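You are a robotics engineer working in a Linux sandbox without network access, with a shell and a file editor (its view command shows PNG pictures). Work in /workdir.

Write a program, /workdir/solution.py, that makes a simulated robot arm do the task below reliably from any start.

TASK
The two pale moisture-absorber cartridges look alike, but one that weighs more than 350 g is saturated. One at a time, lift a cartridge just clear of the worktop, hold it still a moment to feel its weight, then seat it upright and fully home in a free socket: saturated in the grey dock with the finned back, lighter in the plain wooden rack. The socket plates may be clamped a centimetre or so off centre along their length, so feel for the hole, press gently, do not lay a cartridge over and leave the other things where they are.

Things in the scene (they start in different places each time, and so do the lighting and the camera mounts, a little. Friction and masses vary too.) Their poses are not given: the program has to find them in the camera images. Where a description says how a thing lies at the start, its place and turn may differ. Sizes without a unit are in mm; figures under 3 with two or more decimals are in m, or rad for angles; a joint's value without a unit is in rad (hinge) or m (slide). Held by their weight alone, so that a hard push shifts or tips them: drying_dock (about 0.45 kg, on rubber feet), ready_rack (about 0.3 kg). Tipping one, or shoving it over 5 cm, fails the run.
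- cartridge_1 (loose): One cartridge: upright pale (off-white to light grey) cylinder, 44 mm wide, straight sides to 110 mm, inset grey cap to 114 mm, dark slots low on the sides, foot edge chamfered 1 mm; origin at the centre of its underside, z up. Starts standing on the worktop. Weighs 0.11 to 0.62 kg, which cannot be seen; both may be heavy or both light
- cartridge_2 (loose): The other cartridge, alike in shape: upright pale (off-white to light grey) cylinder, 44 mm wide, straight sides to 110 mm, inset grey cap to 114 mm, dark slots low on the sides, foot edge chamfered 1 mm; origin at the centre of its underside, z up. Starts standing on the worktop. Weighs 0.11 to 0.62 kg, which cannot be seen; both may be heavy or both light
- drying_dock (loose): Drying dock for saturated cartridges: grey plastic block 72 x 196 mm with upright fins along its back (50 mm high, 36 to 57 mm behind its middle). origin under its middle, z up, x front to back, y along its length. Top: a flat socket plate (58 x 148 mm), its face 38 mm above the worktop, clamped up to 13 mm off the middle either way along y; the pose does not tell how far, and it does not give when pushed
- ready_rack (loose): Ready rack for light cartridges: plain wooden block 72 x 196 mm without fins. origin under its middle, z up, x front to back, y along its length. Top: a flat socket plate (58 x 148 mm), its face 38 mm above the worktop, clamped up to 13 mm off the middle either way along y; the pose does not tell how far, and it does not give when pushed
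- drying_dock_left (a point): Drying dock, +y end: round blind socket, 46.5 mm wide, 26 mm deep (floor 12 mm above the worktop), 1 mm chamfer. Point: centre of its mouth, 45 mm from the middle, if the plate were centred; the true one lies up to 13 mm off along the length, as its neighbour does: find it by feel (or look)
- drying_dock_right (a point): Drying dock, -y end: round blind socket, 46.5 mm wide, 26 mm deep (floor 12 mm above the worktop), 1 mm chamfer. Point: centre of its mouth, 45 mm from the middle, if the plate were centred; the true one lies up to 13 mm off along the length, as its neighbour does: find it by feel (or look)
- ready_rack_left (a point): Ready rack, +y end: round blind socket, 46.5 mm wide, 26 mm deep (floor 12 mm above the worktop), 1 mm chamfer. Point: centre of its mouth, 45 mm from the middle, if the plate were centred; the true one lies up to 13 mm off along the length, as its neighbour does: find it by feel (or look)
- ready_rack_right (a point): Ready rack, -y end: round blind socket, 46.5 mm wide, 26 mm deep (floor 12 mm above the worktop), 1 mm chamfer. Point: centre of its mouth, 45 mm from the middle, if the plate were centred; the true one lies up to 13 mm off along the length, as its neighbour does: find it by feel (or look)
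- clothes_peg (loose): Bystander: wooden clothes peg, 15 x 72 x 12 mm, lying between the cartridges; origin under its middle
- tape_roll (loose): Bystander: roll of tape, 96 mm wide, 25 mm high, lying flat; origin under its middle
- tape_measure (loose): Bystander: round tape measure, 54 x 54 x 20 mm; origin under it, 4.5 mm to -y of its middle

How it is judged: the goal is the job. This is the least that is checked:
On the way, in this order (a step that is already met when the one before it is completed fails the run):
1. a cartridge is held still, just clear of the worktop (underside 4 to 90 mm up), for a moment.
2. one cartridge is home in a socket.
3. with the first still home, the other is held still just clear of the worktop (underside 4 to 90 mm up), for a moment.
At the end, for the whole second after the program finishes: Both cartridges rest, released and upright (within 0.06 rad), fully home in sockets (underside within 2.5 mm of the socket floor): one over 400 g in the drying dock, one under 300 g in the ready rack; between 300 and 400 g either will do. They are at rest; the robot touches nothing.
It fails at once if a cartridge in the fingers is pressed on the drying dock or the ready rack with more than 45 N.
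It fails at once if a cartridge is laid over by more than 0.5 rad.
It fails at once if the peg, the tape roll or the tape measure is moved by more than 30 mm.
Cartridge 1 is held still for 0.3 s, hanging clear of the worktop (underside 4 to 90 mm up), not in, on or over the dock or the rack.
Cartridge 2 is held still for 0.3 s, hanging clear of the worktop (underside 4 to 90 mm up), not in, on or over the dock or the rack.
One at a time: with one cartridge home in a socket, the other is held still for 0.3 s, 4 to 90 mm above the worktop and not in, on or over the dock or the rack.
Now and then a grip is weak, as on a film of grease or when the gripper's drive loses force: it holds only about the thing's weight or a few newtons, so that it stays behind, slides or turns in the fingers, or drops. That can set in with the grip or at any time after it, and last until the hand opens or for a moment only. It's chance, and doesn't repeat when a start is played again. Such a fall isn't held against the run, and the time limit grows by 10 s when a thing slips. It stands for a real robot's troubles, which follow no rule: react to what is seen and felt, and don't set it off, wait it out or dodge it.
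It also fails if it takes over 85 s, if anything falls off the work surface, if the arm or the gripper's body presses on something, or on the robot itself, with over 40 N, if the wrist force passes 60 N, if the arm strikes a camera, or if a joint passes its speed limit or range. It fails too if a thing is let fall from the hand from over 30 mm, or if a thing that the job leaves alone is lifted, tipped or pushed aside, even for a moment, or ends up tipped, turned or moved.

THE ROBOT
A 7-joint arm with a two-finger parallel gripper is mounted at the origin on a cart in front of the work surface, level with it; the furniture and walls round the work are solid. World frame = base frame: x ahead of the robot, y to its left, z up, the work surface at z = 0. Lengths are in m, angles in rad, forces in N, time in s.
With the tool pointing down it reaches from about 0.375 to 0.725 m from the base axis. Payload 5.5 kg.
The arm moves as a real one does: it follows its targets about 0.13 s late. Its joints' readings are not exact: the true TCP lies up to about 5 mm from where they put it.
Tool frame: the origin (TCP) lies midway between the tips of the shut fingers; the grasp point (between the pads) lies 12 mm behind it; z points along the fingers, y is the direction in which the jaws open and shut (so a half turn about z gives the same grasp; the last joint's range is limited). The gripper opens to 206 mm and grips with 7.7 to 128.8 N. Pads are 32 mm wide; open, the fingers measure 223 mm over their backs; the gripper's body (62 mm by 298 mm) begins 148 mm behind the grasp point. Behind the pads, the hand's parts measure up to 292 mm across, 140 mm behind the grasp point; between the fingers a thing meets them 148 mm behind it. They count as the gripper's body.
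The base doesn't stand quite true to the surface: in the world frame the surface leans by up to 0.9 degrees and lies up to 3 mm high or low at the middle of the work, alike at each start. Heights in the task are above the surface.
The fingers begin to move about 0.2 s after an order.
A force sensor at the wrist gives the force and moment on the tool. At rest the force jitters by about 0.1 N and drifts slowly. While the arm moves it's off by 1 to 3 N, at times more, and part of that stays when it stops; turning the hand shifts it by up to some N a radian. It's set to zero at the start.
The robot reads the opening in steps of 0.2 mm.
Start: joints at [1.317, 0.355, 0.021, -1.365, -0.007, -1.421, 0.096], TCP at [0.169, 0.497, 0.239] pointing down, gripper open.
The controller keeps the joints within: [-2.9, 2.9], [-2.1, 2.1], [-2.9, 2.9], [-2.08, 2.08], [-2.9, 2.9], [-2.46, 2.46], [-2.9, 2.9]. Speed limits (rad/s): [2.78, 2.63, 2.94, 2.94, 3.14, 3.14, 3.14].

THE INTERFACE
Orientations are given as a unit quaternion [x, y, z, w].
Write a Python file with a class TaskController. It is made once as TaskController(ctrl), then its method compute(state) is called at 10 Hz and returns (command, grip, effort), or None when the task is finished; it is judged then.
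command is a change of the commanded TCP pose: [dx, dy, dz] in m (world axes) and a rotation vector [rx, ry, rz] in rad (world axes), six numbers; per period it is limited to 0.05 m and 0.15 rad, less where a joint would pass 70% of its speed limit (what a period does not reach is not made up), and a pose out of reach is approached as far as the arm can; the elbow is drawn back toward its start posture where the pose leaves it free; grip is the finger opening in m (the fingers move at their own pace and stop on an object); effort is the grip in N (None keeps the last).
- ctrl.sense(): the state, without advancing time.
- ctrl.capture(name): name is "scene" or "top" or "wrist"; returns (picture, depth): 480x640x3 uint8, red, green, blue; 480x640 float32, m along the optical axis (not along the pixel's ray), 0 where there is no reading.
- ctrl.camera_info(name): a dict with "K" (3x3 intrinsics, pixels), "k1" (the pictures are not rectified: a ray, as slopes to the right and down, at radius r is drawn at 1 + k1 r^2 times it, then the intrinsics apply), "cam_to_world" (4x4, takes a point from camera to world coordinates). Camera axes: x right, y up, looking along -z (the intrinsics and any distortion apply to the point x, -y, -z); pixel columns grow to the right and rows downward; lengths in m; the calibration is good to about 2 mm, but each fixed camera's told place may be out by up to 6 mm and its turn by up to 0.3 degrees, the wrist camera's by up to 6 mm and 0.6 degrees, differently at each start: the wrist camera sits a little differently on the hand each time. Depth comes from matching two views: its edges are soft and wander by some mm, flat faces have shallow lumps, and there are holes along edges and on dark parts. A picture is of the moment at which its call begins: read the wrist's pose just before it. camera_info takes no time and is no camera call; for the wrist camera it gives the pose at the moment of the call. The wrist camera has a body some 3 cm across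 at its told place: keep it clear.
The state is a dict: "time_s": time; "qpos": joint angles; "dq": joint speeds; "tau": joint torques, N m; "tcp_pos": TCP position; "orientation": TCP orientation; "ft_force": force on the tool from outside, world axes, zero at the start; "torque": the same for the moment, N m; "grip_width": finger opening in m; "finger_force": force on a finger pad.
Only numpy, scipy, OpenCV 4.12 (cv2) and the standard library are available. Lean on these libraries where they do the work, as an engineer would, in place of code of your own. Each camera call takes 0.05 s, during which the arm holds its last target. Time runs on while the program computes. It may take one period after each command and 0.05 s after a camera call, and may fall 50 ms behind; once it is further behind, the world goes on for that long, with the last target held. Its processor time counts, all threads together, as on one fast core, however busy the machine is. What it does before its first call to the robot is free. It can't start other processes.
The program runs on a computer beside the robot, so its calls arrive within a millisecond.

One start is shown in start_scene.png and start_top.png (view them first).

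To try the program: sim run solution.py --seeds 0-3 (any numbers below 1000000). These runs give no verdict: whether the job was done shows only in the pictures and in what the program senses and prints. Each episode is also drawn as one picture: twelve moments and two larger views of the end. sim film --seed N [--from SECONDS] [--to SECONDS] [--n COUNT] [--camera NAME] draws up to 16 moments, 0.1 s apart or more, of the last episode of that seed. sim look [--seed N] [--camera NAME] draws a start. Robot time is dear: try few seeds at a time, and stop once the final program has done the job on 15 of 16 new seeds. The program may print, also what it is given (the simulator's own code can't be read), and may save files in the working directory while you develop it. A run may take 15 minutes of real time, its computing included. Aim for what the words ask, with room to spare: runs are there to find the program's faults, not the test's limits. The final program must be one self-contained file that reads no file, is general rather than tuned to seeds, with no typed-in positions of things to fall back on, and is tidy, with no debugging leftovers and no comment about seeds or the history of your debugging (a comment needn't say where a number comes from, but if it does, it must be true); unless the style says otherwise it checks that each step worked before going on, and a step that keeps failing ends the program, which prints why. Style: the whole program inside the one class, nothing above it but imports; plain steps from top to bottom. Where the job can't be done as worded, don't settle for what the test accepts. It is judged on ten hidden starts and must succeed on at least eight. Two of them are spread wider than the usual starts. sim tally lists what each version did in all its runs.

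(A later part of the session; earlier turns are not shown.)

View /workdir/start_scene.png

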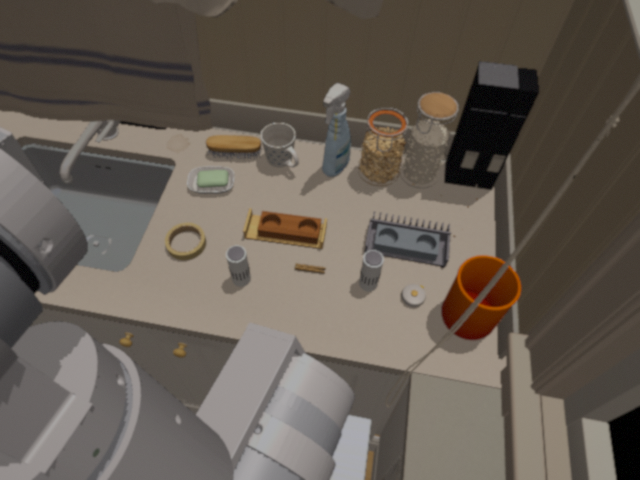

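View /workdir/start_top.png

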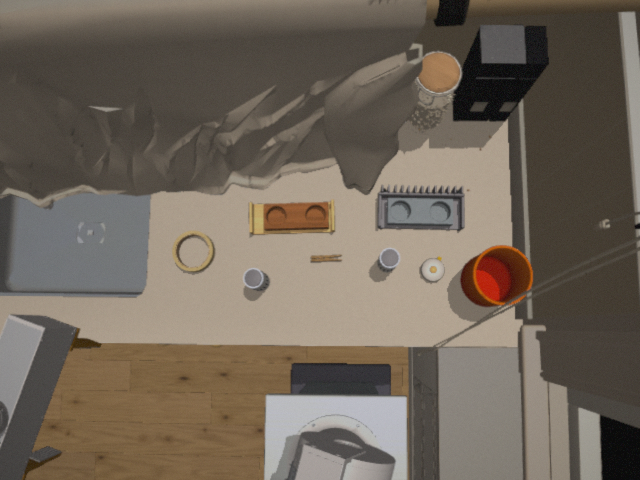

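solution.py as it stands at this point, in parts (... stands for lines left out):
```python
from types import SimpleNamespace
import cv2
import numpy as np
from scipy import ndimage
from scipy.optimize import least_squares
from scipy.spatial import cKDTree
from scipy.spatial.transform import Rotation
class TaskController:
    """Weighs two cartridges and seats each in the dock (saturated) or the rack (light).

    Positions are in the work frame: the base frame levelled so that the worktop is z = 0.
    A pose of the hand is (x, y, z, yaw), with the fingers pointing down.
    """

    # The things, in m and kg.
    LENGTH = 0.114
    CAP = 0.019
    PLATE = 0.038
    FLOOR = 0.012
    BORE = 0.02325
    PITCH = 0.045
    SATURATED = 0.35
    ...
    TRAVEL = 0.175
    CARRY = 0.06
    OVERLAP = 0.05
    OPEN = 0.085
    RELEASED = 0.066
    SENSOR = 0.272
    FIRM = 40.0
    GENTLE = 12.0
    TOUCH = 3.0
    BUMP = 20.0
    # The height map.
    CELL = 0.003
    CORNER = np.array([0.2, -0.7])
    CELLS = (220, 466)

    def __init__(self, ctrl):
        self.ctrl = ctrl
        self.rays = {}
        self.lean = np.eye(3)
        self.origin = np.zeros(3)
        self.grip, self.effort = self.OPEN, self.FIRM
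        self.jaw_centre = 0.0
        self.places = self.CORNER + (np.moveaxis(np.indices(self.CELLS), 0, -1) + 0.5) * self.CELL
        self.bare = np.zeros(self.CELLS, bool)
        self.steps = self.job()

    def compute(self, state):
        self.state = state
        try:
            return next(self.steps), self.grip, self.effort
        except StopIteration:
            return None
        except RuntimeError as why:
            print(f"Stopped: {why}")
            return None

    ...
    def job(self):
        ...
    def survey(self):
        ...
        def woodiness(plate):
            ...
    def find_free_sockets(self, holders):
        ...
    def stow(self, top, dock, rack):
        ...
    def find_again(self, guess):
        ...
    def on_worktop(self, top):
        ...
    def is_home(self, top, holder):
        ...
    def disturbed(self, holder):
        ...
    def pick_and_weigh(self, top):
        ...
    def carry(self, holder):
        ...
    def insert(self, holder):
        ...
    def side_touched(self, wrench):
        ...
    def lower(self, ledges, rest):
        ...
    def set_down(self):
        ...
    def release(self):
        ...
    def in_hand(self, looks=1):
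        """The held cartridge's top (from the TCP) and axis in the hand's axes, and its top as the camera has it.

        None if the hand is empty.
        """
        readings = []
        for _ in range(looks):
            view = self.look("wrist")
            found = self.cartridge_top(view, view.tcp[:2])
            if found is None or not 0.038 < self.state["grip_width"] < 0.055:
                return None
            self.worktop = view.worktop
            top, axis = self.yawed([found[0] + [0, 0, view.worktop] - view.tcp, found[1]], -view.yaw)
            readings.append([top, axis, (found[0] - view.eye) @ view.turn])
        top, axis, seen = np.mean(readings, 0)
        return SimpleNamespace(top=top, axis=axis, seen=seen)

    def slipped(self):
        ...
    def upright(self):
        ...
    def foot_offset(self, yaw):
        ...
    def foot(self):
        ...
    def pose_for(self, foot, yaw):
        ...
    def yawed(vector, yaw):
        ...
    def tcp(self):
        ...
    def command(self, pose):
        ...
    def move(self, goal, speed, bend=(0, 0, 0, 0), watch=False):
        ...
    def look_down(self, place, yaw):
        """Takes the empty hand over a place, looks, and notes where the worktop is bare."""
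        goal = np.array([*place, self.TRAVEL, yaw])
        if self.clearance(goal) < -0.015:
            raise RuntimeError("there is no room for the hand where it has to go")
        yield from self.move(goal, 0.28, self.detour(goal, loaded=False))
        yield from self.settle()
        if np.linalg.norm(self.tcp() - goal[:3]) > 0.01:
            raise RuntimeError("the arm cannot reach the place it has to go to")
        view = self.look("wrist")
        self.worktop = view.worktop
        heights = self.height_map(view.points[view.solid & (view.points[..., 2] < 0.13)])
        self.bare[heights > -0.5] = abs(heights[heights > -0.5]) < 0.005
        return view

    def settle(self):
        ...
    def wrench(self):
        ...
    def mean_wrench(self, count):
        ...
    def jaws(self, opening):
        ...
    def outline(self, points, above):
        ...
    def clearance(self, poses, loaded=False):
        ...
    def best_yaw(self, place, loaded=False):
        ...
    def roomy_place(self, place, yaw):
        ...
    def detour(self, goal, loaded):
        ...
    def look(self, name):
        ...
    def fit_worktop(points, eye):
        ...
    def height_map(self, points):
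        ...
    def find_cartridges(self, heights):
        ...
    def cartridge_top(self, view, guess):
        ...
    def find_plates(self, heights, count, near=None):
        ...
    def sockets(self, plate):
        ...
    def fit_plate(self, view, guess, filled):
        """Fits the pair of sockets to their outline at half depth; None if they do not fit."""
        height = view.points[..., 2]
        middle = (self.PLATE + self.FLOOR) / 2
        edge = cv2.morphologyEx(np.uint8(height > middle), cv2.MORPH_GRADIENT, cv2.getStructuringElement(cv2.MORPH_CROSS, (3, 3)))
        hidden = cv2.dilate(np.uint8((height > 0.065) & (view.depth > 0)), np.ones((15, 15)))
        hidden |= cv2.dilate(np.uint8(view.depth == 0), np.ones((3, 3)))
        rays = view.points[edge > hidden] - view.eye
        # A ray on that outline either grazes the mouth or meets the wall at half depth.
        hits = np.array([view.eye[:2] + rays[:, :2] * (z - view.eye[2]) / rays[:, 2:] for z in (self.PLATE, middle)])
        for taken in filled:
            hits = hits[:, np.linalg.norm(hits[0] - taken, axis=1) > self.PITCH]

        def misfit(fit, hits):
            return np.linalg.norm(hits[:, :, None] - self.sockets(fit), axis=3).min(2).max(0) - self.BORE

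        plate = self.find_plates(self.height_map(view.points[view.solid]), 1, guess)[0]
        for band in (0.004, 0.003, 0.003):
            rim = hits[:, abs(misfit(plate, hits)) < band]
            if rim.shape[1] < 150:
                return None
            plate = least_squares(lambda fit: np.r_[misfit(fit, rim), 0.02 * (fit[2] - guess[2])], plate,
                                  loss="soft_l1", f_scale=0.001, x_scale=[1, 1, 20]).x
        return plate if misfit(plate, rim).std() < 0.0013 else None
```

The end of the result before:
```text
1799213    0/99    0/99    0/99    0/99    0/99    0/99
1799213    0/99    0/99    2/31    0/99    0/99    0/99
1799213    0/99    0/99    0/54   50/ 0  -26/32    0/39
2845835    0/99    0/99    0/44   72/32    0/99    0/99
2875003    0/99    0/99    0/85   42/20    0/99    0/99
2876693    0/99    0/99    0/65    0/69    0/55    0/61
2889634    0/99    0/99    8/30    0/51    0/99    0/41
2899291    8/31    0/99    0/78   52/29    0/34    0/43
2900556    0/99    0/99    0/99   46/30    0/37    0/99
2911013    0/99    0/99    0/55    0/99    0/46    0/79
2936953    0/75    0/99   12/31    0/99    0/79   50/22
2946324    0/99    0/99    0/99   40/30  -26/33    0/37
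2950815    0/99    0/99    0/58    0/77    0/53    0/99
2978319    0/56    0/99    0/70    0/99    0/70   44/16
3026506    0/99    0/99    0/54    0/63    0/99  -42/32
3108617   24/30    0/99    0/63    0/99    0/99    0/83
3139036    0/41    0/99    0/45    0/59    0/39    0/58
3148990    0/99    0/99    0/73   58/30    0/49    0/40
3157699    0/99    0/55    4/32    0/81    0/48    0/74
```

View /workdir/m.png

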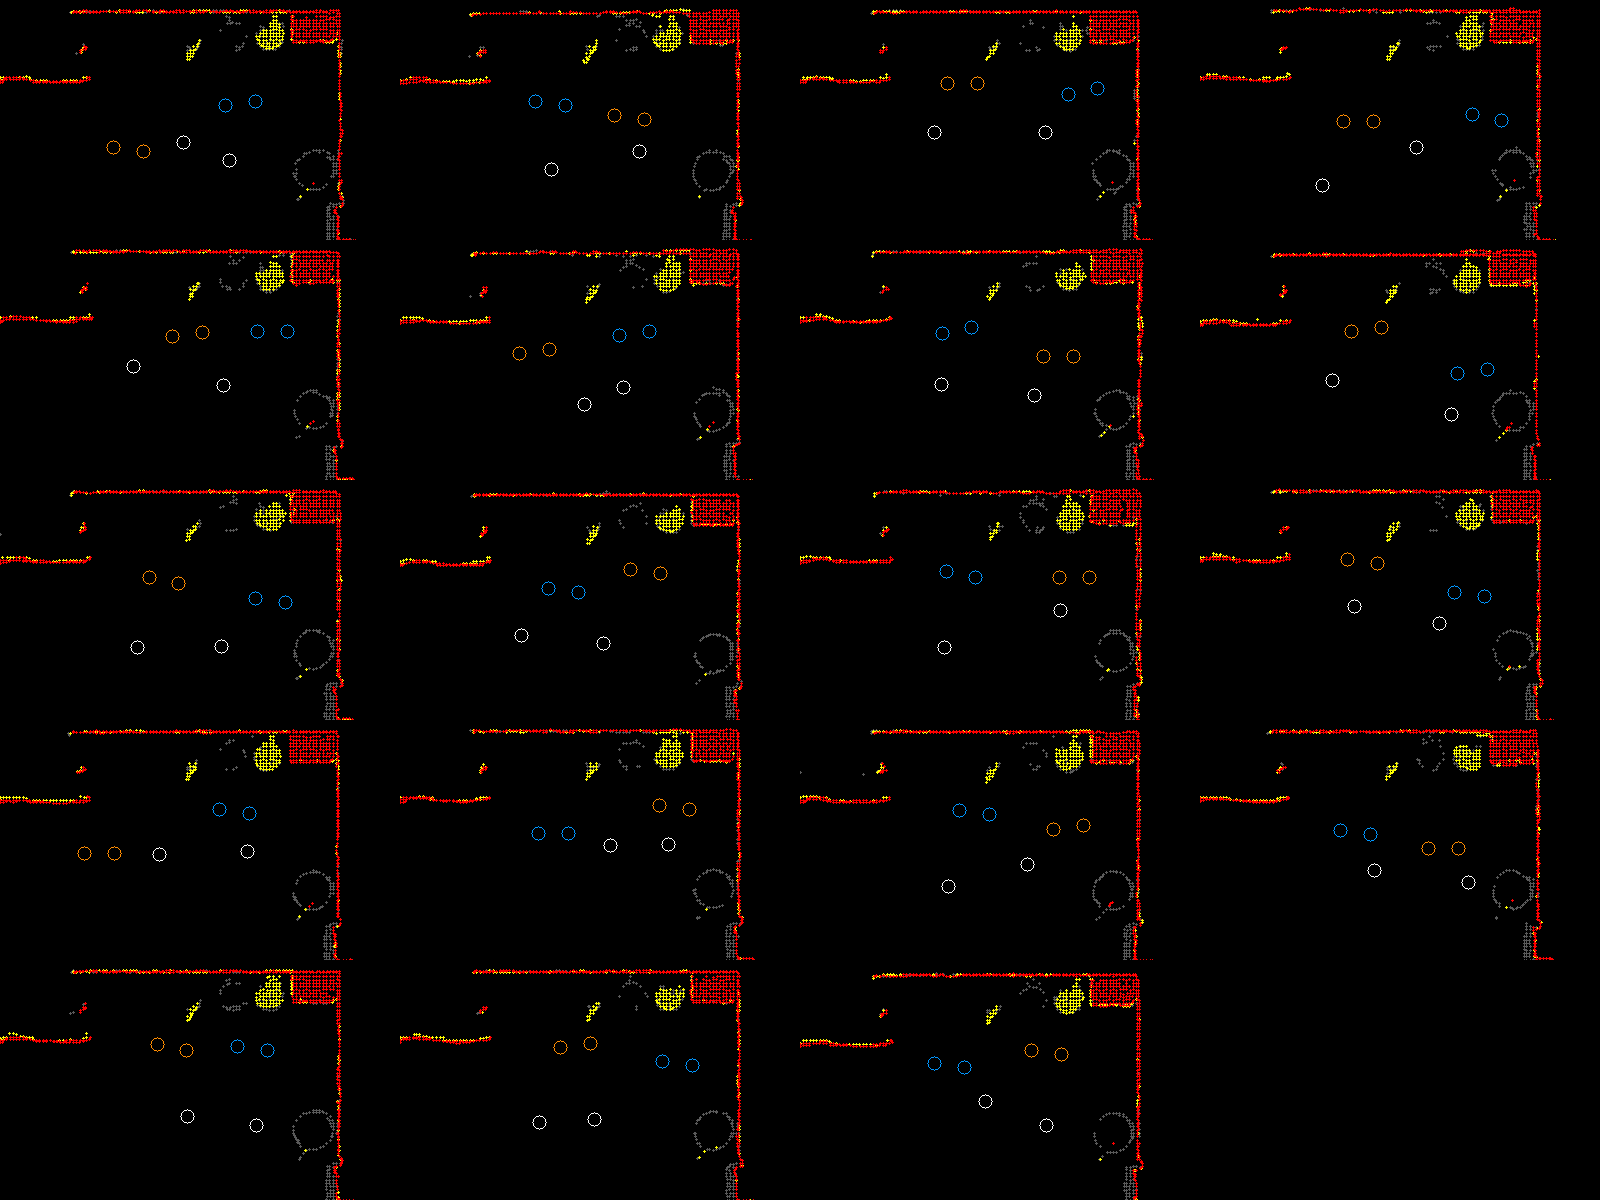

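```bash
cd /workdir; python3 - <<'E'
s=open('solution.py').read()
a=s.index("    # The things, in m");b=s.index("    def __init__")
s=s[:a]+'''    LENGTH = 0.114      # of a cartridge, m
    CAP = 0.019         # radius of its grey cap
    PLATE = 0.038       # height of a socket plate's face
    FLOOR = 0.012       # height of a socket's floor
    BORE = 0.02325      # radius of a socket
    PITCH = 0.045       # from the middle of a plate to each socket
    SATURATED = 0.35    # kg

    TRAVEL = 0.175      # height of the empty hand
    CARRY = 0.06        # height of a carried cartridge's foot
    OVERLAP = 0.05      # how far the fingers reach down a cartridge
    OPEN = 0.085        # finger opening to take a cartridge
    RELEASED = 0.066    # finger opening to let one go
    SENSOR = 0.272      # from the TCP up to the force sensor
    FIRM = 40.0         # grip for carrying, N
    GENTLE = 12.0       # grip for seating, which slides before it presses hard
    TOUCH = 3.0         # upward force that counts as contact
    BUMP = 20.0         # side force that counts as a collision

    CELL = 0.003        # the grid of the height maps
    CORNER = np.array([0.2, -0.7])
    CELLS = (220, 466)

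'''+s[b:]
a=s.index("    def __init__");b=s.index("    def compute")
s=s[:a]+'''    def __init__(self, ctrl):
        self.ctrl = ctrl
        self.state = None
        self.grip, self.effort = self.OPEN, self.FIRM
        self.lean, self.origin = np.eye(3), np.zeros(3)  # the work frame in the base frame
        self.aim = self.attitude = None                  # the commanded pose
        self.held = None                                 # how the cartridge sits in the hand
        self.jaw_centre = 0.0                            # where the wrist camera has the middle of the jaws
        self.worktop = 0.0                               # where the wrist camera has the worktop
        self.obstacles, self.others = [], []             # tall things, and the other cartridge
        self.places = self.CORNER + (np.moveaxis(np.indices(self.CELLS), 0, -1) + 0.5) * self.CELL
        self.bare = np.zeros(self.CELLS, bool)
        self.rays = {}
        self.steps = self.job()

'''+s[b:]
s=s.replace('''        edge = cv2.morphologyEx(np.uint8(height > middle), cv2.MORPH_GRADIENT, cv2.getStructuringElement(cv2.MORPH_CROSS, (3, 3)))''','''        cross = cv2.getStructuringElement(cv2.MORPH_CROSS, (3, 3))
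        edge = cv2.morphologyEx(np.uint8(height > middle), cv2.MORPH_GRADIENT, cross)''')
s=s.replace('''        self.worktop = view.worktop
        top, axis''','''        self.worktop = view.worktop
        top, axis''')
open('solution.py','w').write(s)
E
cat solution.py; awk 'length>120' solution.py
```

```text
from types import SimpleNamespace

import cv2
import numpy as np
from scipy import ndimage
from scipy.optimize import least_squares
from scipy.spatial import cKDTree
from scipy.spatial.transform import Rotation


class TaskController:
    """Weighs two cartridges and seats each in the dock (saturated) or the rack (light).

    Positions are in the work frame: the base frame levelled so that the worktop is z = 0.
    A pose of the hand is (x, y, z, yaw), with the fingers pointing down.
    """

    LENGTH = 0.114      # of a cartridge, m
    CAP = 0.019         # radius of its grey cap
    PLATE = 0.038       # height of a socket plate's face
    FLOOR = 0.012       # height of a socket's floor
    BORE = 0.02325      # radius of a socket
    PITCH = 0.045       # from the middle of a plate to each socket
    SATURATED = 0.35    # kg

    TRAVEL = 0.175      # height of the empty hand
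    CARRY = 0.06        # height of a carried cartridge's foot
    OVERLAP = 0.05      # how far the fingers reach down a cartridge
    OPEN = 0.085        # finger opening to take a cartridge
    RELEASED = 0.066    # finger opening to let one go
    SENSOR = 0.272      # from the TCP up to the force sensor
    FIRM = 40.0         # grip for carrying, N
    GENTLE = 12.0       # grip for seating, which slides before it presses hard
    TOUCH = 3.0         # upward force that counts as contact
    BUMP = 20.0         # side force that counts as a collision

    CELL = 0.003        # the grid of the height maps
    CORNER = np.array([0.2, -0.7])
    CELLS = (220, 466)

    def __init__(self, ctrl):
        self.ctrl = ctrl
        self.state = None
        self.grip, self.effort = self.OPEN, self.FIRM
        self.lean, self.origin = np.eye(3), np.zeros(3)  # the work frame in the base frame
        self.aim = self.attitude = None                  # the commanded pose
        self.held = None                                 # how the cartridge sits in the hand
        self.jaw_centre = 0.0                            # where the wrist camera has the middle of the jaws
        self.worktop = 0.0                               # where the wrist camera has the worktop
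        self.obstacles, self.others = [], []             # tall things, and the other cartridge
        self.places = self.CORNER + (np.moveaxis(np.indices(self.CELLS), 0, -1) + 0.5) * self.CELL
        self.bare = np.zeros(self.CELLS, bool)
        self.rays = {}
        self.steps = self.job()

    def compute(self, state):
        self.state = state
        try:
            return next(self.steps), self.grip, self.effort
        except StopIteration:
            return None
        except RuntimeError as why:
            print(f"Stopped: {why}")
            return None

    # ------------------------------------------------------------------ the job

    def job(self):
        cartridges, holders = self.survey()
        yield from self.find_free_sockets(holders)
        while cartridges:
            cartridges.sort(key=lambda top: np.linalg.norm(top[:2] - self.aim[:2]))
            top = cartridges.pop(0)
            self.others = [other[:2] for other in cartridges] + [xy for holder in holders for xy in holder.filled]
            yield from self.stow(top, *holders)
            if cartridges:
                yield from self.find_free_sockets(holders)
        print("Both cartridges are home.")

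    def survey(self):
        """Levels the work frame and finds the cartridges, the holders and what the hand must avoid."""
        views = [self.look(name) for name in ("scene", "top")]
        self.lean = Rotation.from_rotvec(np.mean([view.tilt for view in views], 0)).as_matrix()
        views = [self.look(name) for name in ("scene", "top")]
        self.origin[2] = np.mean([view.worktop for view in views])
        self.attitude = Rotation.from_quat(self.state["orientation"])
        ahead = self.attitude.apply([1, 0, 0])
        self.aim = np.r_[self.tcp(), np.arctan2(ahead[1], ahead[0])]

        points = np.vstack([view.points[view.solid] for view in views])
        colours = np.vstack([view.picture[view.solid] for view in views])
        heights = self.height_map(points)
        self.obstacles = [self.outline(points, above) for above in (0.135, 0.195, 0.29)]
        cartridges = self.find_cartridges(heights)[:2]
        if len(cartridges) < 2:
            raise RuntimeError("two standing cartridges are not in sight")

        def woodiness(plate):
            near = (np.linalg.norm(points[:, :2] - plate[:2], axis=1) < 0.06) & (abs(points[:, 2] - self.PLATE) < 0.008)
            red, _, blue = np.median(colours[near], 0)
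            return (red - blue) / (red + blue + 1)

        plates = sorted(self.find_plates(heights, 2), key=woodiness)
        return cartridges, [SimpleNamespace(name=name, plate=plate, socket=None, yaw=0.0, filled=[])
                            for name, plate in zip(("drying dock", "ready rack"), plates)]

    def find_free_sockets(self, holders):
        """Measures a free socket of each holder that lacks one, with the hand turned as it will be to fill it."""
        for holder in sorted(holders, key=lambda holder: np.linalg.norm(holder.plate[:2] - self.aim[:2])):
            if holder.socket is not None:
                continue
            free = [xy for xy in self.sockets(holder.plate)
                    if all(np.linalg.norm(xy - taken) > self.PITCH for taken in holder.filled)]
            socket = max(free, key=lambda xy: self.best_yaw(xy)[1] - 0.01 * np.linalg.norm(xy))
            holder.yaw = self.best_yaw(socket)[0]
            self.grip = self.OPEN + 0.025
            for back in (0.025, 0.05, 0.0):
                place = self.roomy_place(socket - [back * np.cos(holder.yaw), 0], holder.yaw)
                view = yield from self.look_down(place, holder.yaw)
                plate = self.fit_plate(view, holder.plate, holder.filled)
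                if plate is not None:
                    break
            else:
                raise RuntimeError(f"the sockets of the {holder.name} cannot be made out")
            holder.plate = plate
            holder.socket = min(self.sockets(plate), key=lambda xy: np.linalg.norm(xy - socket))

    def stow(self, top, dock, rack):
        """Picks, weighs and seats one cartridge, taking it afresh after a slip or a failed insertion."""
        holder = None
        top = yield from self.find_again(top)
        for _ in range(5):
            mass = yield from self.pick_and_weigh(top)
            if mass is not None and (self.on_worktop(top) or holder is None):
                holder = dock if mass > self.SATURATED else rack
                print(f"The cartridge weighs {1000 * mass:.0f} g: it goes to the {holder.name}.")
            if mass is None or not (yield from self.carry(holder)) or not (yield from self.insert(holder)):
                yield from self.set_down()
            top = yield from self.find_again((yield from self.release()))
            if holder and self.is_home(top, holder):
                holder.filled.append(top[:2])
                holder.socket = None
                print(f"The cartridge is home in the {holder.name}.")
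                return
            if holder and self.on_worktop(top) and self.disturbed(holder):
                holder.socket = None
                yield from self.find_free_sockets([holder])
                top = yield from self.find_again(top)
        raise RuntimeError("the cartridge could not be seated in five tries")

    def find_again(self, guess):
        """Hovers over the cartridge that should stand near the guess and returns the centre of its top."""
        for _ in range(3):
            near = np.linalg.norm(guess[:2] - self.aim[:2]) < 0.02
            yaw = self.aim[3] if near else self.best_yaw(guess[:2], loaded=True)[0]
            view = yield from self.look_down(guess[:2], yaw)
            found = self.cartridge_top(view, guess[:2])
            if found is not None:
                return found[0]
            below_hand = view.solid & (view.points[..., 2] < self.TRAVEL - 0.015)
            tops = [top for top in self.find_cartridges(self.height_map(view.points[below_hand]))
                    if all(np.linalg.norm(top[:2] - other) > 0.035 for other in self.others)]
            if not tops:
                break
            guess = tops[0]
        raise RuntimeError("the cartridge is not standing near where it was left; it may have fallen over")

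    def on_worktop(self, top):
        return top[2] < self.LENGTH + 0.006

    def is_home(self, top, holder):
        in_socket = np.linalg.norm(self.sockets(holder.plate) - top[:2], axis=1).min() < 0.03
        return in_socket and abs(top[2] - self.LENGTH - self.FLOOR) < 0.002

    def disturbed(self, holder):
        """Whether the hand has been near enough to the holder to have nudged it."""
        return np.linalg.norm(self.sockets(holder.plate) - self.aim[:2], axis=1).min() < 0.1

    def pick_and_weigh(self, top):
        """Lifts the cartridge just clear and returns its mass, or None if the grip did not hold."""
        yaw = self.aim[3]
        self.grip, self.effort = self.OPEN, self.FIRM
        if self.on_worktop(top):
            self.bare[np.linalg.norm(self.places - top[:2], axis=2) < 0.04] = True
        place = top[:2] - self.yawed([0, self.jaw_centre, 0], yaw)[:2]
        yield from self.move([*place, self.aim[2], yaw], 0.05)
        yield from self.move([*place, self.worktop + top[2] - self.OVERLAP, yaw], 0.12)
        masses = []
        while True:
            yield from self.settle()
            empty = yield from self.mean_wrench(5)
            yield from self.jaws(0.0)
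            self.held = self.in_hand()
            if self.held is None:
                print("The fingers missed the cartridge.")
                return None
            yield from self.move(self.aim + [0, 0, 0.014, 0], 0.02)
            yield from self.settle()
            loaded = yield from self.mean_wrench(7)
            if self.slipped():
                return None
            self.held = self.in_hand(2) or self.held
            self.jaw_centre = self.held.top[1]
            masses.append((empty - loaded)[2] / 9.81)
            if abs(masses[0] - self.SATURATED) > 0.04 or len(masses) == 2 or not self.on_worktop(top):
                return np.mean(masses)
            # Too near the limit for one reading: stand it down and weigh it once more.
            yield from self.lower([0.0], loaded)
            yield from self.jaws(self.RELEASED)

    def carry(self, holder):
        """Takes the cartridge to just above the socket; False if it has to be put down on the way."""
        if not self.upright():
            return False
        up = self.aim + [0, 0, self.CARRY - self.foot()[2], 0]
        over = self.pose_for([*holder.socket, self.CARRY], holder.yaw)
        if not (yield from self.move(up, 0.08, watch=True)):
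            return False
        if (yield from self.move(over, 0.1, self.detour(over, loaded=True), watch=True)):
            return True
        # After a slip right at the socket, the socket is the nearest safe place.
        self.held = self.in_hand()
        return (self.held is not None and self.upright() and self.foot()[2] > self.PLATE - 0.002
                and np.linalg.norm(self.aim[:2] - over[:2]) < 0.02)

    def insert(self, holder):
        """Lowers the cartridge where the hole was seen and, if the rim is felt, edges away from it until home."""
        spot = holder.socket
        yield from self.move(self.pose_for([*spot, self.PLATE + 0.012], holder.yaw), 0.03)
        for attempt in range(7):
            yield from self.settle()
            self.held = self.in_hand(2)
            if self.held is None or not self.upright() or self.held.top[2] < self.OVERLAP / 3:
                return False
            self.effort = self.GENTLE
            if self.foot()[2] > self.PLATE - 0.003:
                yield from self.move(self.pose_for([*spot, self.PLATE + 0.003], holder.yaw), 0.02)
                yield from self.settle()
            rest = yield from self.mean_wrench(2)
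            if not (yield from self.lower([self.PLATE, self.FLOOR], rest)):
                return False
            if self.foot()[2] < self.FLOOR + 0.003:
                return True
            print("The cartridge met the rim.")
            rim = self.side_touched((yield from self.mean_wrench(2)) - rest)
            spot = self.foot()[:2] - rim * (0.002 if attempt == 0 else 0.003)
            # A brisk lift, as a small one does not overcome the friction in the joints.
            yield self.command(self.aim + [0, 0, 0.012, 0])
            yield from self.move(self.aim + [0, 0, max(self.PLATE - self.foot()[2], 0), 0], 0.04)
        print("The hole was not found.")
        return False

    def side_touched(self, wrench):
        """The direction from the cartridge's axis to where its foot is pressed, from the wrist's force and moment."""
        arm = [0, 0, self.foot()[2] + self.worktop - self.tcp()[2] - self.SENSOR]
        moment = wrench[3:] - np.cross(arm, wrench[:3])
        side = np.array([-moment[1], moment[0]])
        return side / max(np.linalg.norm(side), 1e-6)

    def lower(self, ledges, rest):
        """Lowers the cartridge until it rests on something, slowly near the ledges, giving way to side forces.

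        False if it leaves the hand meanwhile.
        """
        lowest = self.held.top[2]
        while self.aim[2] > self.worktop + min(ledges) + self.LENGTH - self.OVERLAP - 0.02:
            force = (self.wrench() - rest)[:3]
            if force[2] > self.TOUCH:
                break
            self.held = self.in_hand()
            if self.held is None:
                return False
            lowest = min(lowest, self.held.top[2])
            if self.held.top[2] > lowest + 0.002:  # It rests, and a weak grip is sliding down it.
                break
            side = np.linalg.norm(force[:2])
            give = force[:2] / max(side, 1e-6) * np.clip(0.0002 * (side - 1.0), 0, 0.0006)
            aimed = self.foot()[2] + self.aim[2] - self.tcp()[2]
            slow = any(self.foot()[2] > ledge - 0.002 and aimed < ledge + 0.004 for ledge in ledges)
            yield self.command(self.aim + [*give, -0.0007 if slow else -0.0025, 0])
        yield self.command(self.aim + [0, 0, 0.8 * (self.tcp()[2] - self.aim[2]), 0])
        self.held = self.in_hand()
        return self.held is not None

    def set_down(self):
        """Stands a badly held cartridge on the nearest bare patch of the worktop, if it still comes along."""
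        self.held = self.in_hand()
        if self.held is None or self.foot()[2] < 0.002:
            return
        room = ndimage.distance_transform_edt(self.bare) * self.CELL
        spots = self.places[(room > 0.028) & (abs(np.linalg.norm(self.places, axis=2) - 0.55) < 0.16)]
        spots = spots[self.clearance(np.c_[spots, np.tile([0, self.aim[3]], (len(spots), 1))], loaded=True) > 0.01]
< truncated lines 293-384 >
...       ramp = min(max(cruise, 0.1), 0.25 + speed)
        period = 0.15 if watch else 0.1
        count = int((cruise + ramp) / period) + 1
        times = (np.arange(count) + 0.5) * period
        pace = np.minimum(np.minimum(times, times[::-1]), ramp)
        for s in np.cumsum(pace) / pace.sum():
            if watch and self.slipped():
                return False
            if np.linalg.norm(self.state["ft_force"][:2]) > self.BUMP:
                raise RuntimeError("the hand has run into something")
            yield self.command(start + s * change + 4 * s * (1 - s) * bend)
        return True

    def look_down(self, place, yaw):
        """Takes the empty hand over a place, looks, and notes where the worktop is bare."""
        goal = np.array([*place, self.TRAVEL, yaw])
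        if self.clearance(goal) < -0.015:
            raise RuntimeError("there is no room for the hand where it has to go")
        yield from self.move(goal, 0.28, self.detour(goal, loaded=False))
        yield from self.settle()
        if np.linalg.norm(self.tcp() - goal[:3]) > 0.01:
            raise RuntimeError("the arm cannot reach the place it has to go to")
        view = self.look("wrist")
        self.worktop = view.worktop
        heights = self.height_map(view.points[view.solid & (view.points[..., 2] < 0.13)])
        self.bare[heights > -0.5] = abs(heights[heights > -0.5]) < 0.005
        return view

    def settle(self):
        before = self.tcp()
        for _ in range(12):
            yield np.zeros(6)
            now = self.tcp()
            if np.linalg.norm(now - before) < 0.0004 and np.linalg.norm(now - self.aim[:3]) < 0.0015:
                return
            before = now

    def wrench(self):
        return np.r_[self.lean.T @ self.state["ft_force"], self.lean.T @ self.state["torque"]]

    def mean_wrench(self, count):
        readings = []
        for _ in range(count):
            yield np.zeros(6)
            readings.append(self.wrench())
        return np.mean(readings, 0)

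    def jaws(self, opening):
        self.grip = opening
        before = self.state["grip_width"]
        for period in range(25):
            yield np.zeros(6)
            if period > 3 and abs(self.state["grip_width"] - before) < 0.0003:
                return
            before = self.state["grip_width"]

    # ------------------------------------------------------------------ keeping clear

    def outline(self, points, above):
        """The ground plan of what stands taller than a given height, the robot itself left out."""
        beyond_arm = (points[:, 0] > 0.33) | (points[:, 1] < -0.2)
        tall = points[(points[:, 2] > above) & (points[:, 2] < 0.42) & beyond_arm, :2]
        _, cell, counts = np.unique(np.round(tall / 0.01) @ [1000, 1], return_inverse=True, return_counts=True)
        centres = np.c_[np.bincount(cell, tall[:, 0]), np.bincount(cell, tall[:, 1])] / counts[:, None]
        return cKDTree(centres[counts > 8])

    def clearance(self, poses, loaded=False):
        """The least gap round the hand at each pose, its parts taken as discs (centres as x + iy in its axes)."""
        above_fingertips, above_body, above_camera = self.obstacles
        parts = [(np.array([-0.035j, 0, 0.035j]), 0.025, above_fingertips),
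                 (np.linspace(-0.118j, 0.118j, 11), 0.032, above_body),
                 (np.add.outer([-0.023, 0.023], [-0.141j, 0.141j]).ravel(), 0.011, above_body),
                 (np.array([0.04 - 0.023j, 0.078 - 0.023j]), 0.025, above_camera)]
        if loaded:
            parts.append((np.array([-0.018j, 0.018j]), 0.044, cKDTree(self.others)))
        gaps = []
        for centres, radius, tree in parts:
            discs = poses[..., :1] + 1j * poses[..., 1:2] + np.exp(1j * poses[..., 3:]) * centres
            distances, _ = tree.query(np.stack([discs.real, discs.imag], -1), distance_upper_bound=0.1)
            gaps.append(distances.min(-1) - radius)
        return np.min(gaps, 0)

    def best_yaw(self, place, loaded=False):
        """The smallest turn of the hand that leaves it room at a place, and a score for that room."""
        yaws = np.radians(np.arange(-100, 101, 2))
        poses = np.c_[np.tile([*place, 0], (len(yaws), 1)), yaws]
        scores = np.minimum(self.clearance(poses, loaded), 0.03) - 0.004 * abs(yaws)
        return yaws[scores.argmax()], scores.max()

    def roomy_place(self, place, yaw):
        """The nearest place, at most a few centimetres off, where the hand has ample room."""
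        shifts = np.mgrid[-3:4, -3:4].reshape(2, -1).T * 0.01
        poses = np.c_[place + shifts, np.tile([0, yaw], (len(shifts), 1))]
        scores = np.minimum(self.clearance(poses), 0.03) - 0.1 * np.linalg.norm(shifts, axis=1)
        return poses[scores.argmax(), :2]

    def detour(self, goal, loaded):
        """The slightest bow (sideways and in yaw) in the way to the goal that keeps the hand clear."""
        change = goal - self.aim
        side = np.array([-change[1], change[0]]) / max(np.linalg.norm(change[:2]), 1e-6)
        bends = np.array([[*(side * out), 0, turn * change[3]]
                          for out in np.arange(-7, 8) * 0.02 for turn in (-0.25, 0, 0.25)])
        s = np.linspace(0, 1, 21)[:, None]
        paths = self.aim + s * change + 4 * s * (1 - s) * bends[:, None]
        reach = np.linalg.norm(paths[..., :2], axis=-1)
        gaps = np.minimum(self.clearance(paths, loaded), np.minimum(reach - 0.35, 0.75 - reach))
        cramped = (np.maximum(0.025 - gaps, 0) ** 2).sum(1)
        roundabout = np.linalg.norm(bends[:, :2], axis=1) + 0.05 * abs(bends[:, 3])
        return bends[(cramped + 0.002 * roundabout).argmin()]

    # ------------------------------------------------------------------ seeing

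    def look(self, name):
        """Takes a picture and turns it into points, levelled on the worktop that it shows."""
        state = self.ctrl.sense()
        info = self.ctrl.camera_info(name)
        picture, depth = self.ctrl.capture(name)
        lens = np.array([info["k1"], 0.0, 0.0, 0.0])
        if name not in self.rays:
            pixels = np.mgrid[:480, :640][::-1].reshape(2, -1).T.astype(np.float32)
            slopes = cv2.undistortPoints(pixels[:, None], info["K"], lens).reshape(480, 640, 2)
            self.rays[name] = np.dstack([slopes, np.ones((480, 640), np.float32)])
        depth = cv2.medianBlur(depth, 3)
        local = self.rays[name] * depth[..., None]
        turn = self.lean.T @ info["cam_to_world"][:3, :3] * [1, -1, -1]
        eye = self.lean.T @ info["cam_to_world"][:3, 3] - self.origin

        plane = self.fit_worktop(local[::8, ::8].reshape(-1, 3) @ turn.T + eye, eye)
        tilt = np.array([plane[1], -plane[0], 0])
        turn = Rotation.from_rotvec(-tilt).as_matrix() @ turn
        eye[2] -= plane[2]

        ahead = Rotation.from_quat(state["orientation"]).apply([1, 0, 0])
        step = cv2.morphologyEx(depth, cv2.MORPH_GRADIENT, np.ones((3, 3)))
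        return SimpleNamespace(picture=picture, depth=depth, points=cv2.transform(local, np.c_[turn, eye]),
                               solid=(depth > 0) & (step < 0.03 * depth), eye=eye, turn=turn, K=info["K"], lens=lens,
                               tilt=tilt, worktop=plane[2], tcp=self.lean.T @ state["tcp_pos"] - self.origin,
                               yaw=np.arctan2(ahead[1], ahead[0]))

    @staticmethod
    def fit_worktop(points, eye):
        """The nearly level plane that most of the low points lie on: its two slopes and its height under the eye."""
        points = points[(abs(points[:, 2]) < 0.025) & (np.hypot(*points[:, :2].T) < 0.85) & (points[:, 0] > 0.3)]
        if len(points) < 60:
            raise RuntimeError("the worktop is not in sight")
        basis, heights = np.c_[points[:, :2] - eye[:2], np.ones(len(points))], points[:, 2]
        triples = np.random.default_rng(0).integers(len(points), size=(200, 3))
        planes = (np.linalg.pinv(basis[triples]) @ heights[triples, None])[..., 0]
        band = 0.003 * eye[2]
        support = (abs(planes @ basis.T - heights) < band).sum(1) * (np.hypot(*planes[:, :2].T) < 0.025)
        plane = planes[support.argmax()]
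        for _ in range(4):
            on = abs(basis @ plane - heights) < 1.5 * band
            plane = np.linalg.lstsq(basis[on], heights[on], rcond=None)[0]
        return plane

    def height_map(self, points):
        """The highest point in each cell, or -1 where nothing was seen."""
        cell = np.floor((points[:, :2] - self.CORNER) / self.CELL).astype(int)
        keep = ((cell >= 0) & (cell < self.CELLS)).all(1) & (points[:, 2] < 0.2) & (points[:, 2] > -0.02)
        heights = np.full(self.CELLS, -1, np.float32)
        np.maximum.at(heights, tuple(cell[keep].T), points[keep, 2])
        return heights

    def find_cartridges(self, heights):
        """The tops of the slim, free-standing things within reach that are as tall as a cartridge, the plainest first."""
        labels, _ = ndimage.label(ndimage.binary_closing(heights > 0.09, np.ones((3, 3))))
        found = []
        for label, box in enumerate(ndimage.find_objects(labels), 1):
            blob = np.where(labels[box] == label, heights[box], 0)
            top = np.percentile(blob[blob > 0], 80)
            cells = self.places[box][blob > top - 0.01]
            place = cells.mean(0)
            area = len(cells) * self.CELL ** 2
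            slim = max(blob.shape) * self.CELL < 0.08 and area > 5e-4
            if slim and 0.103 < top < 0.16 and np.hypot(*place) < 0.75 and self.obstacles[0].query(place)[0] > 0.03:
                found.append((area, np.r_[place, top]))
        return [top for _, top in sorted(found, key=lambda item: -item[0])]

    def cartridge_top(self, view, guess):
        """A cartridge's top and axis from the depth, centred on the grey cap's edge in its pale rim; or None."""
        points = view.points[::2, ::2]
        flat = cv2.morphologyEx(points[..., 2].copy(), cv2.MORPH_GRADIENT, np.ones((3, 3))) < 0.002
        points = points[flat & (points[..., 2] > 0.1) & (view.depth[::2, ::2] > 0.16)]
        for reach in (0.036, 0.025, 0.015):
            near = points[np.linalg.norm(points[:, :2] - guess, axis=1) < reach]
            if len(near) < 60:
                return None
            height = np.median(near[:, 2])
            guess = near[abs(near[:, 2] - height) < 0.004, :2].mean(0)

        pitch = 0.00025
        grid = np.moveaxis(np.mgrid[-112:113, -112:113], 0, -1) * pitch
        seen = (np.dstack([grid + guess, np.full(grid.shape[:2], height - 0.002)]) - view.eye) @ view.turn
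        slopes = seen[..., :2] / seen[..., 2:]
        slopes *= 1 + view.lens[0] * (slopes ** 2).sum(-1, keepdims=True)
        pixels = np.float32(slopes * np.diag(view.K)[:2] + view.K[:2, 2])
        grey = np.log(cv2.cvtColor(view.picture, cv2.COLOR_RGB2GRAY).astype(np.float32) + 8)
        plan = cv2.remap(grey, pixels, None, cv2.INTER_LINEAR)
        beyond = np.linalg.norm(grid[24:-24, 24:-24], axis=2) - self.CAP
        ring = np.float32(beyond * np.exp(-(beyond / 0.0012) ** 2))
        match = cv2.matchTemplate(plan, ring, cv2.TM_CCOEFF)
        centre = guess + (np.array(np.unravel_index(match.argmax(), match.shape)) - 24) * pitch

        cap = points[(np.linalg.norm(points[:, :2] - centre, axis=1) < 0.014) & (abs(points[:, 2] - height) < 0.006)]
        if len(cap) < 60:
            return None
        plane = np.linalg.lstsq(np.c_[cap[:, :2] - centre, np.ones(len(cap))], cap[:, 2], rcond=None)[0]
        axis = np.r_[-plane[:2], 1]
        return np.r_[centre, plane[2]], axis / np.linalg.norm(axis)

    def find_plates(self, heights, count, near=None):
        """The places (x, y, yaw) where the height map looks most like a socket plate."""
        evidence = np.select([heights < -0.5, heights < 0.025, heights < 0.046], [0, -1, 1], -0.2).astype(np.float32)
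        x, y = np.mgrid[-42:43, -42:43] * self.CELL
        yaws = np.radians(np.arange(-90, 90, 6)) if near is None else near[2] + np.radians(np.arange(-8, 9, 4))
        scores = []
        for yaw in yaws:
            across, along = abs(x * np.cos(yaw) + y * np.sin(yaw)), abs(y * np.cos(yaw) - x * np.sin(yaw))
            template = np.select([np.hypot(across, along - self.PITCH) < self.BORE,
                                  (across < 0.029) & (along < 0.074),
                                  (across > 0.036) & (across < 0.054) & (along < 0.1)], [-1, 1, -0.3])
            scores.append(cv2.filter2D(evidence, -1, np.float32(template), borderType=cv2.BORDER_CONSTANT))
        best, which = np.max(scores, 0), np.argmax(scores, 0)
        places = self.places
        best[np.linalg.norm(places, axis=2) > 0.73] = -np.inf
        if near is not None:
            best[np.linalg.norm(places - near[:2], axis=2) > 0.04] = -np.inf
        plates = []
        for _ in range(count):
            cell = np.unravel_index(best.argmax(), best.shape)
            plates.append(np.r_[places[cell], yaws[which[cell]]])
            best[np.linalg.norm(places - places[cell], axis=2) < 0.13] = -np.inf
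        return plates

    def sockets(self, plate):
        along = self.PITCH * np.array([-np.sin(plate[2]), np.cos(plate[2])])
        return np.array([plate[:2] + along, plate[:2] - along])

    def fit_plate(self, view, guess, filled):
        """Fits the pair of sockets to their outline at half depth; None if they do not fit."""
        height = view.points[..., 2]
        middle = (self.PLATE + self.FLOOR) / 2
        cross = cv2.getStructuringElement(cv2.MORPH_CROSS, (3, 3))
        edge = cv2.morphologyEx(np.uint8(height > middle), cv2.MORPH_GRADIENT, cross)
        hidden = cv2.dilate(np.uint8((height > 0.065) & (view.depth > 0)), np.ones((15, 15)))
        hidden |= cv2.dilate(np.uint8(view.depth == 0), np.ones((3, 3)))
        rays = view.points[edge > hidden] - view.eye
        # A ray on that outline either grazes the mouth or meets the wall at half depth.
        hits = np.array([view.eye[:2] + rays[:, :2] * (z - view.eye[2]) / rays[:, 2:] for z in (self.PLATE, middle)])
        for taken in filled:
            hits = hits[:, np.linalg.norm(hits[0] - taken, axis=1) > self.PITCH]

        def misfit(fit, hits):
            return np.linalg.norm(hits[:, :, None] - self.sockets(fit), axis=3).min(2).max(0) - self.BORE

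        plate = self.find_plates(self.height_map(view.points[view.solid]), 1, guess)[0]
        for band in (0.004, 0.003, 0.003):
            rim = hits[:, abs(misfit(plate, hits)) < band]
            if rim.shape[1] < 150:
                return None
            plate = least_squares(lambda fit: np.r_[misfit(fit, rim), 0.02 * (fit[2] - guess[2])], plate,
                                  loss="soft_l1", f_scale=0.001, x_scale=[1, 1, 20]).x
        return plate if misfit(plate, rim).std() < 0.0013 else None
        """The tops of the slim, free-standing things within reach that are as tall as a cartridge, the plainest first."""
```

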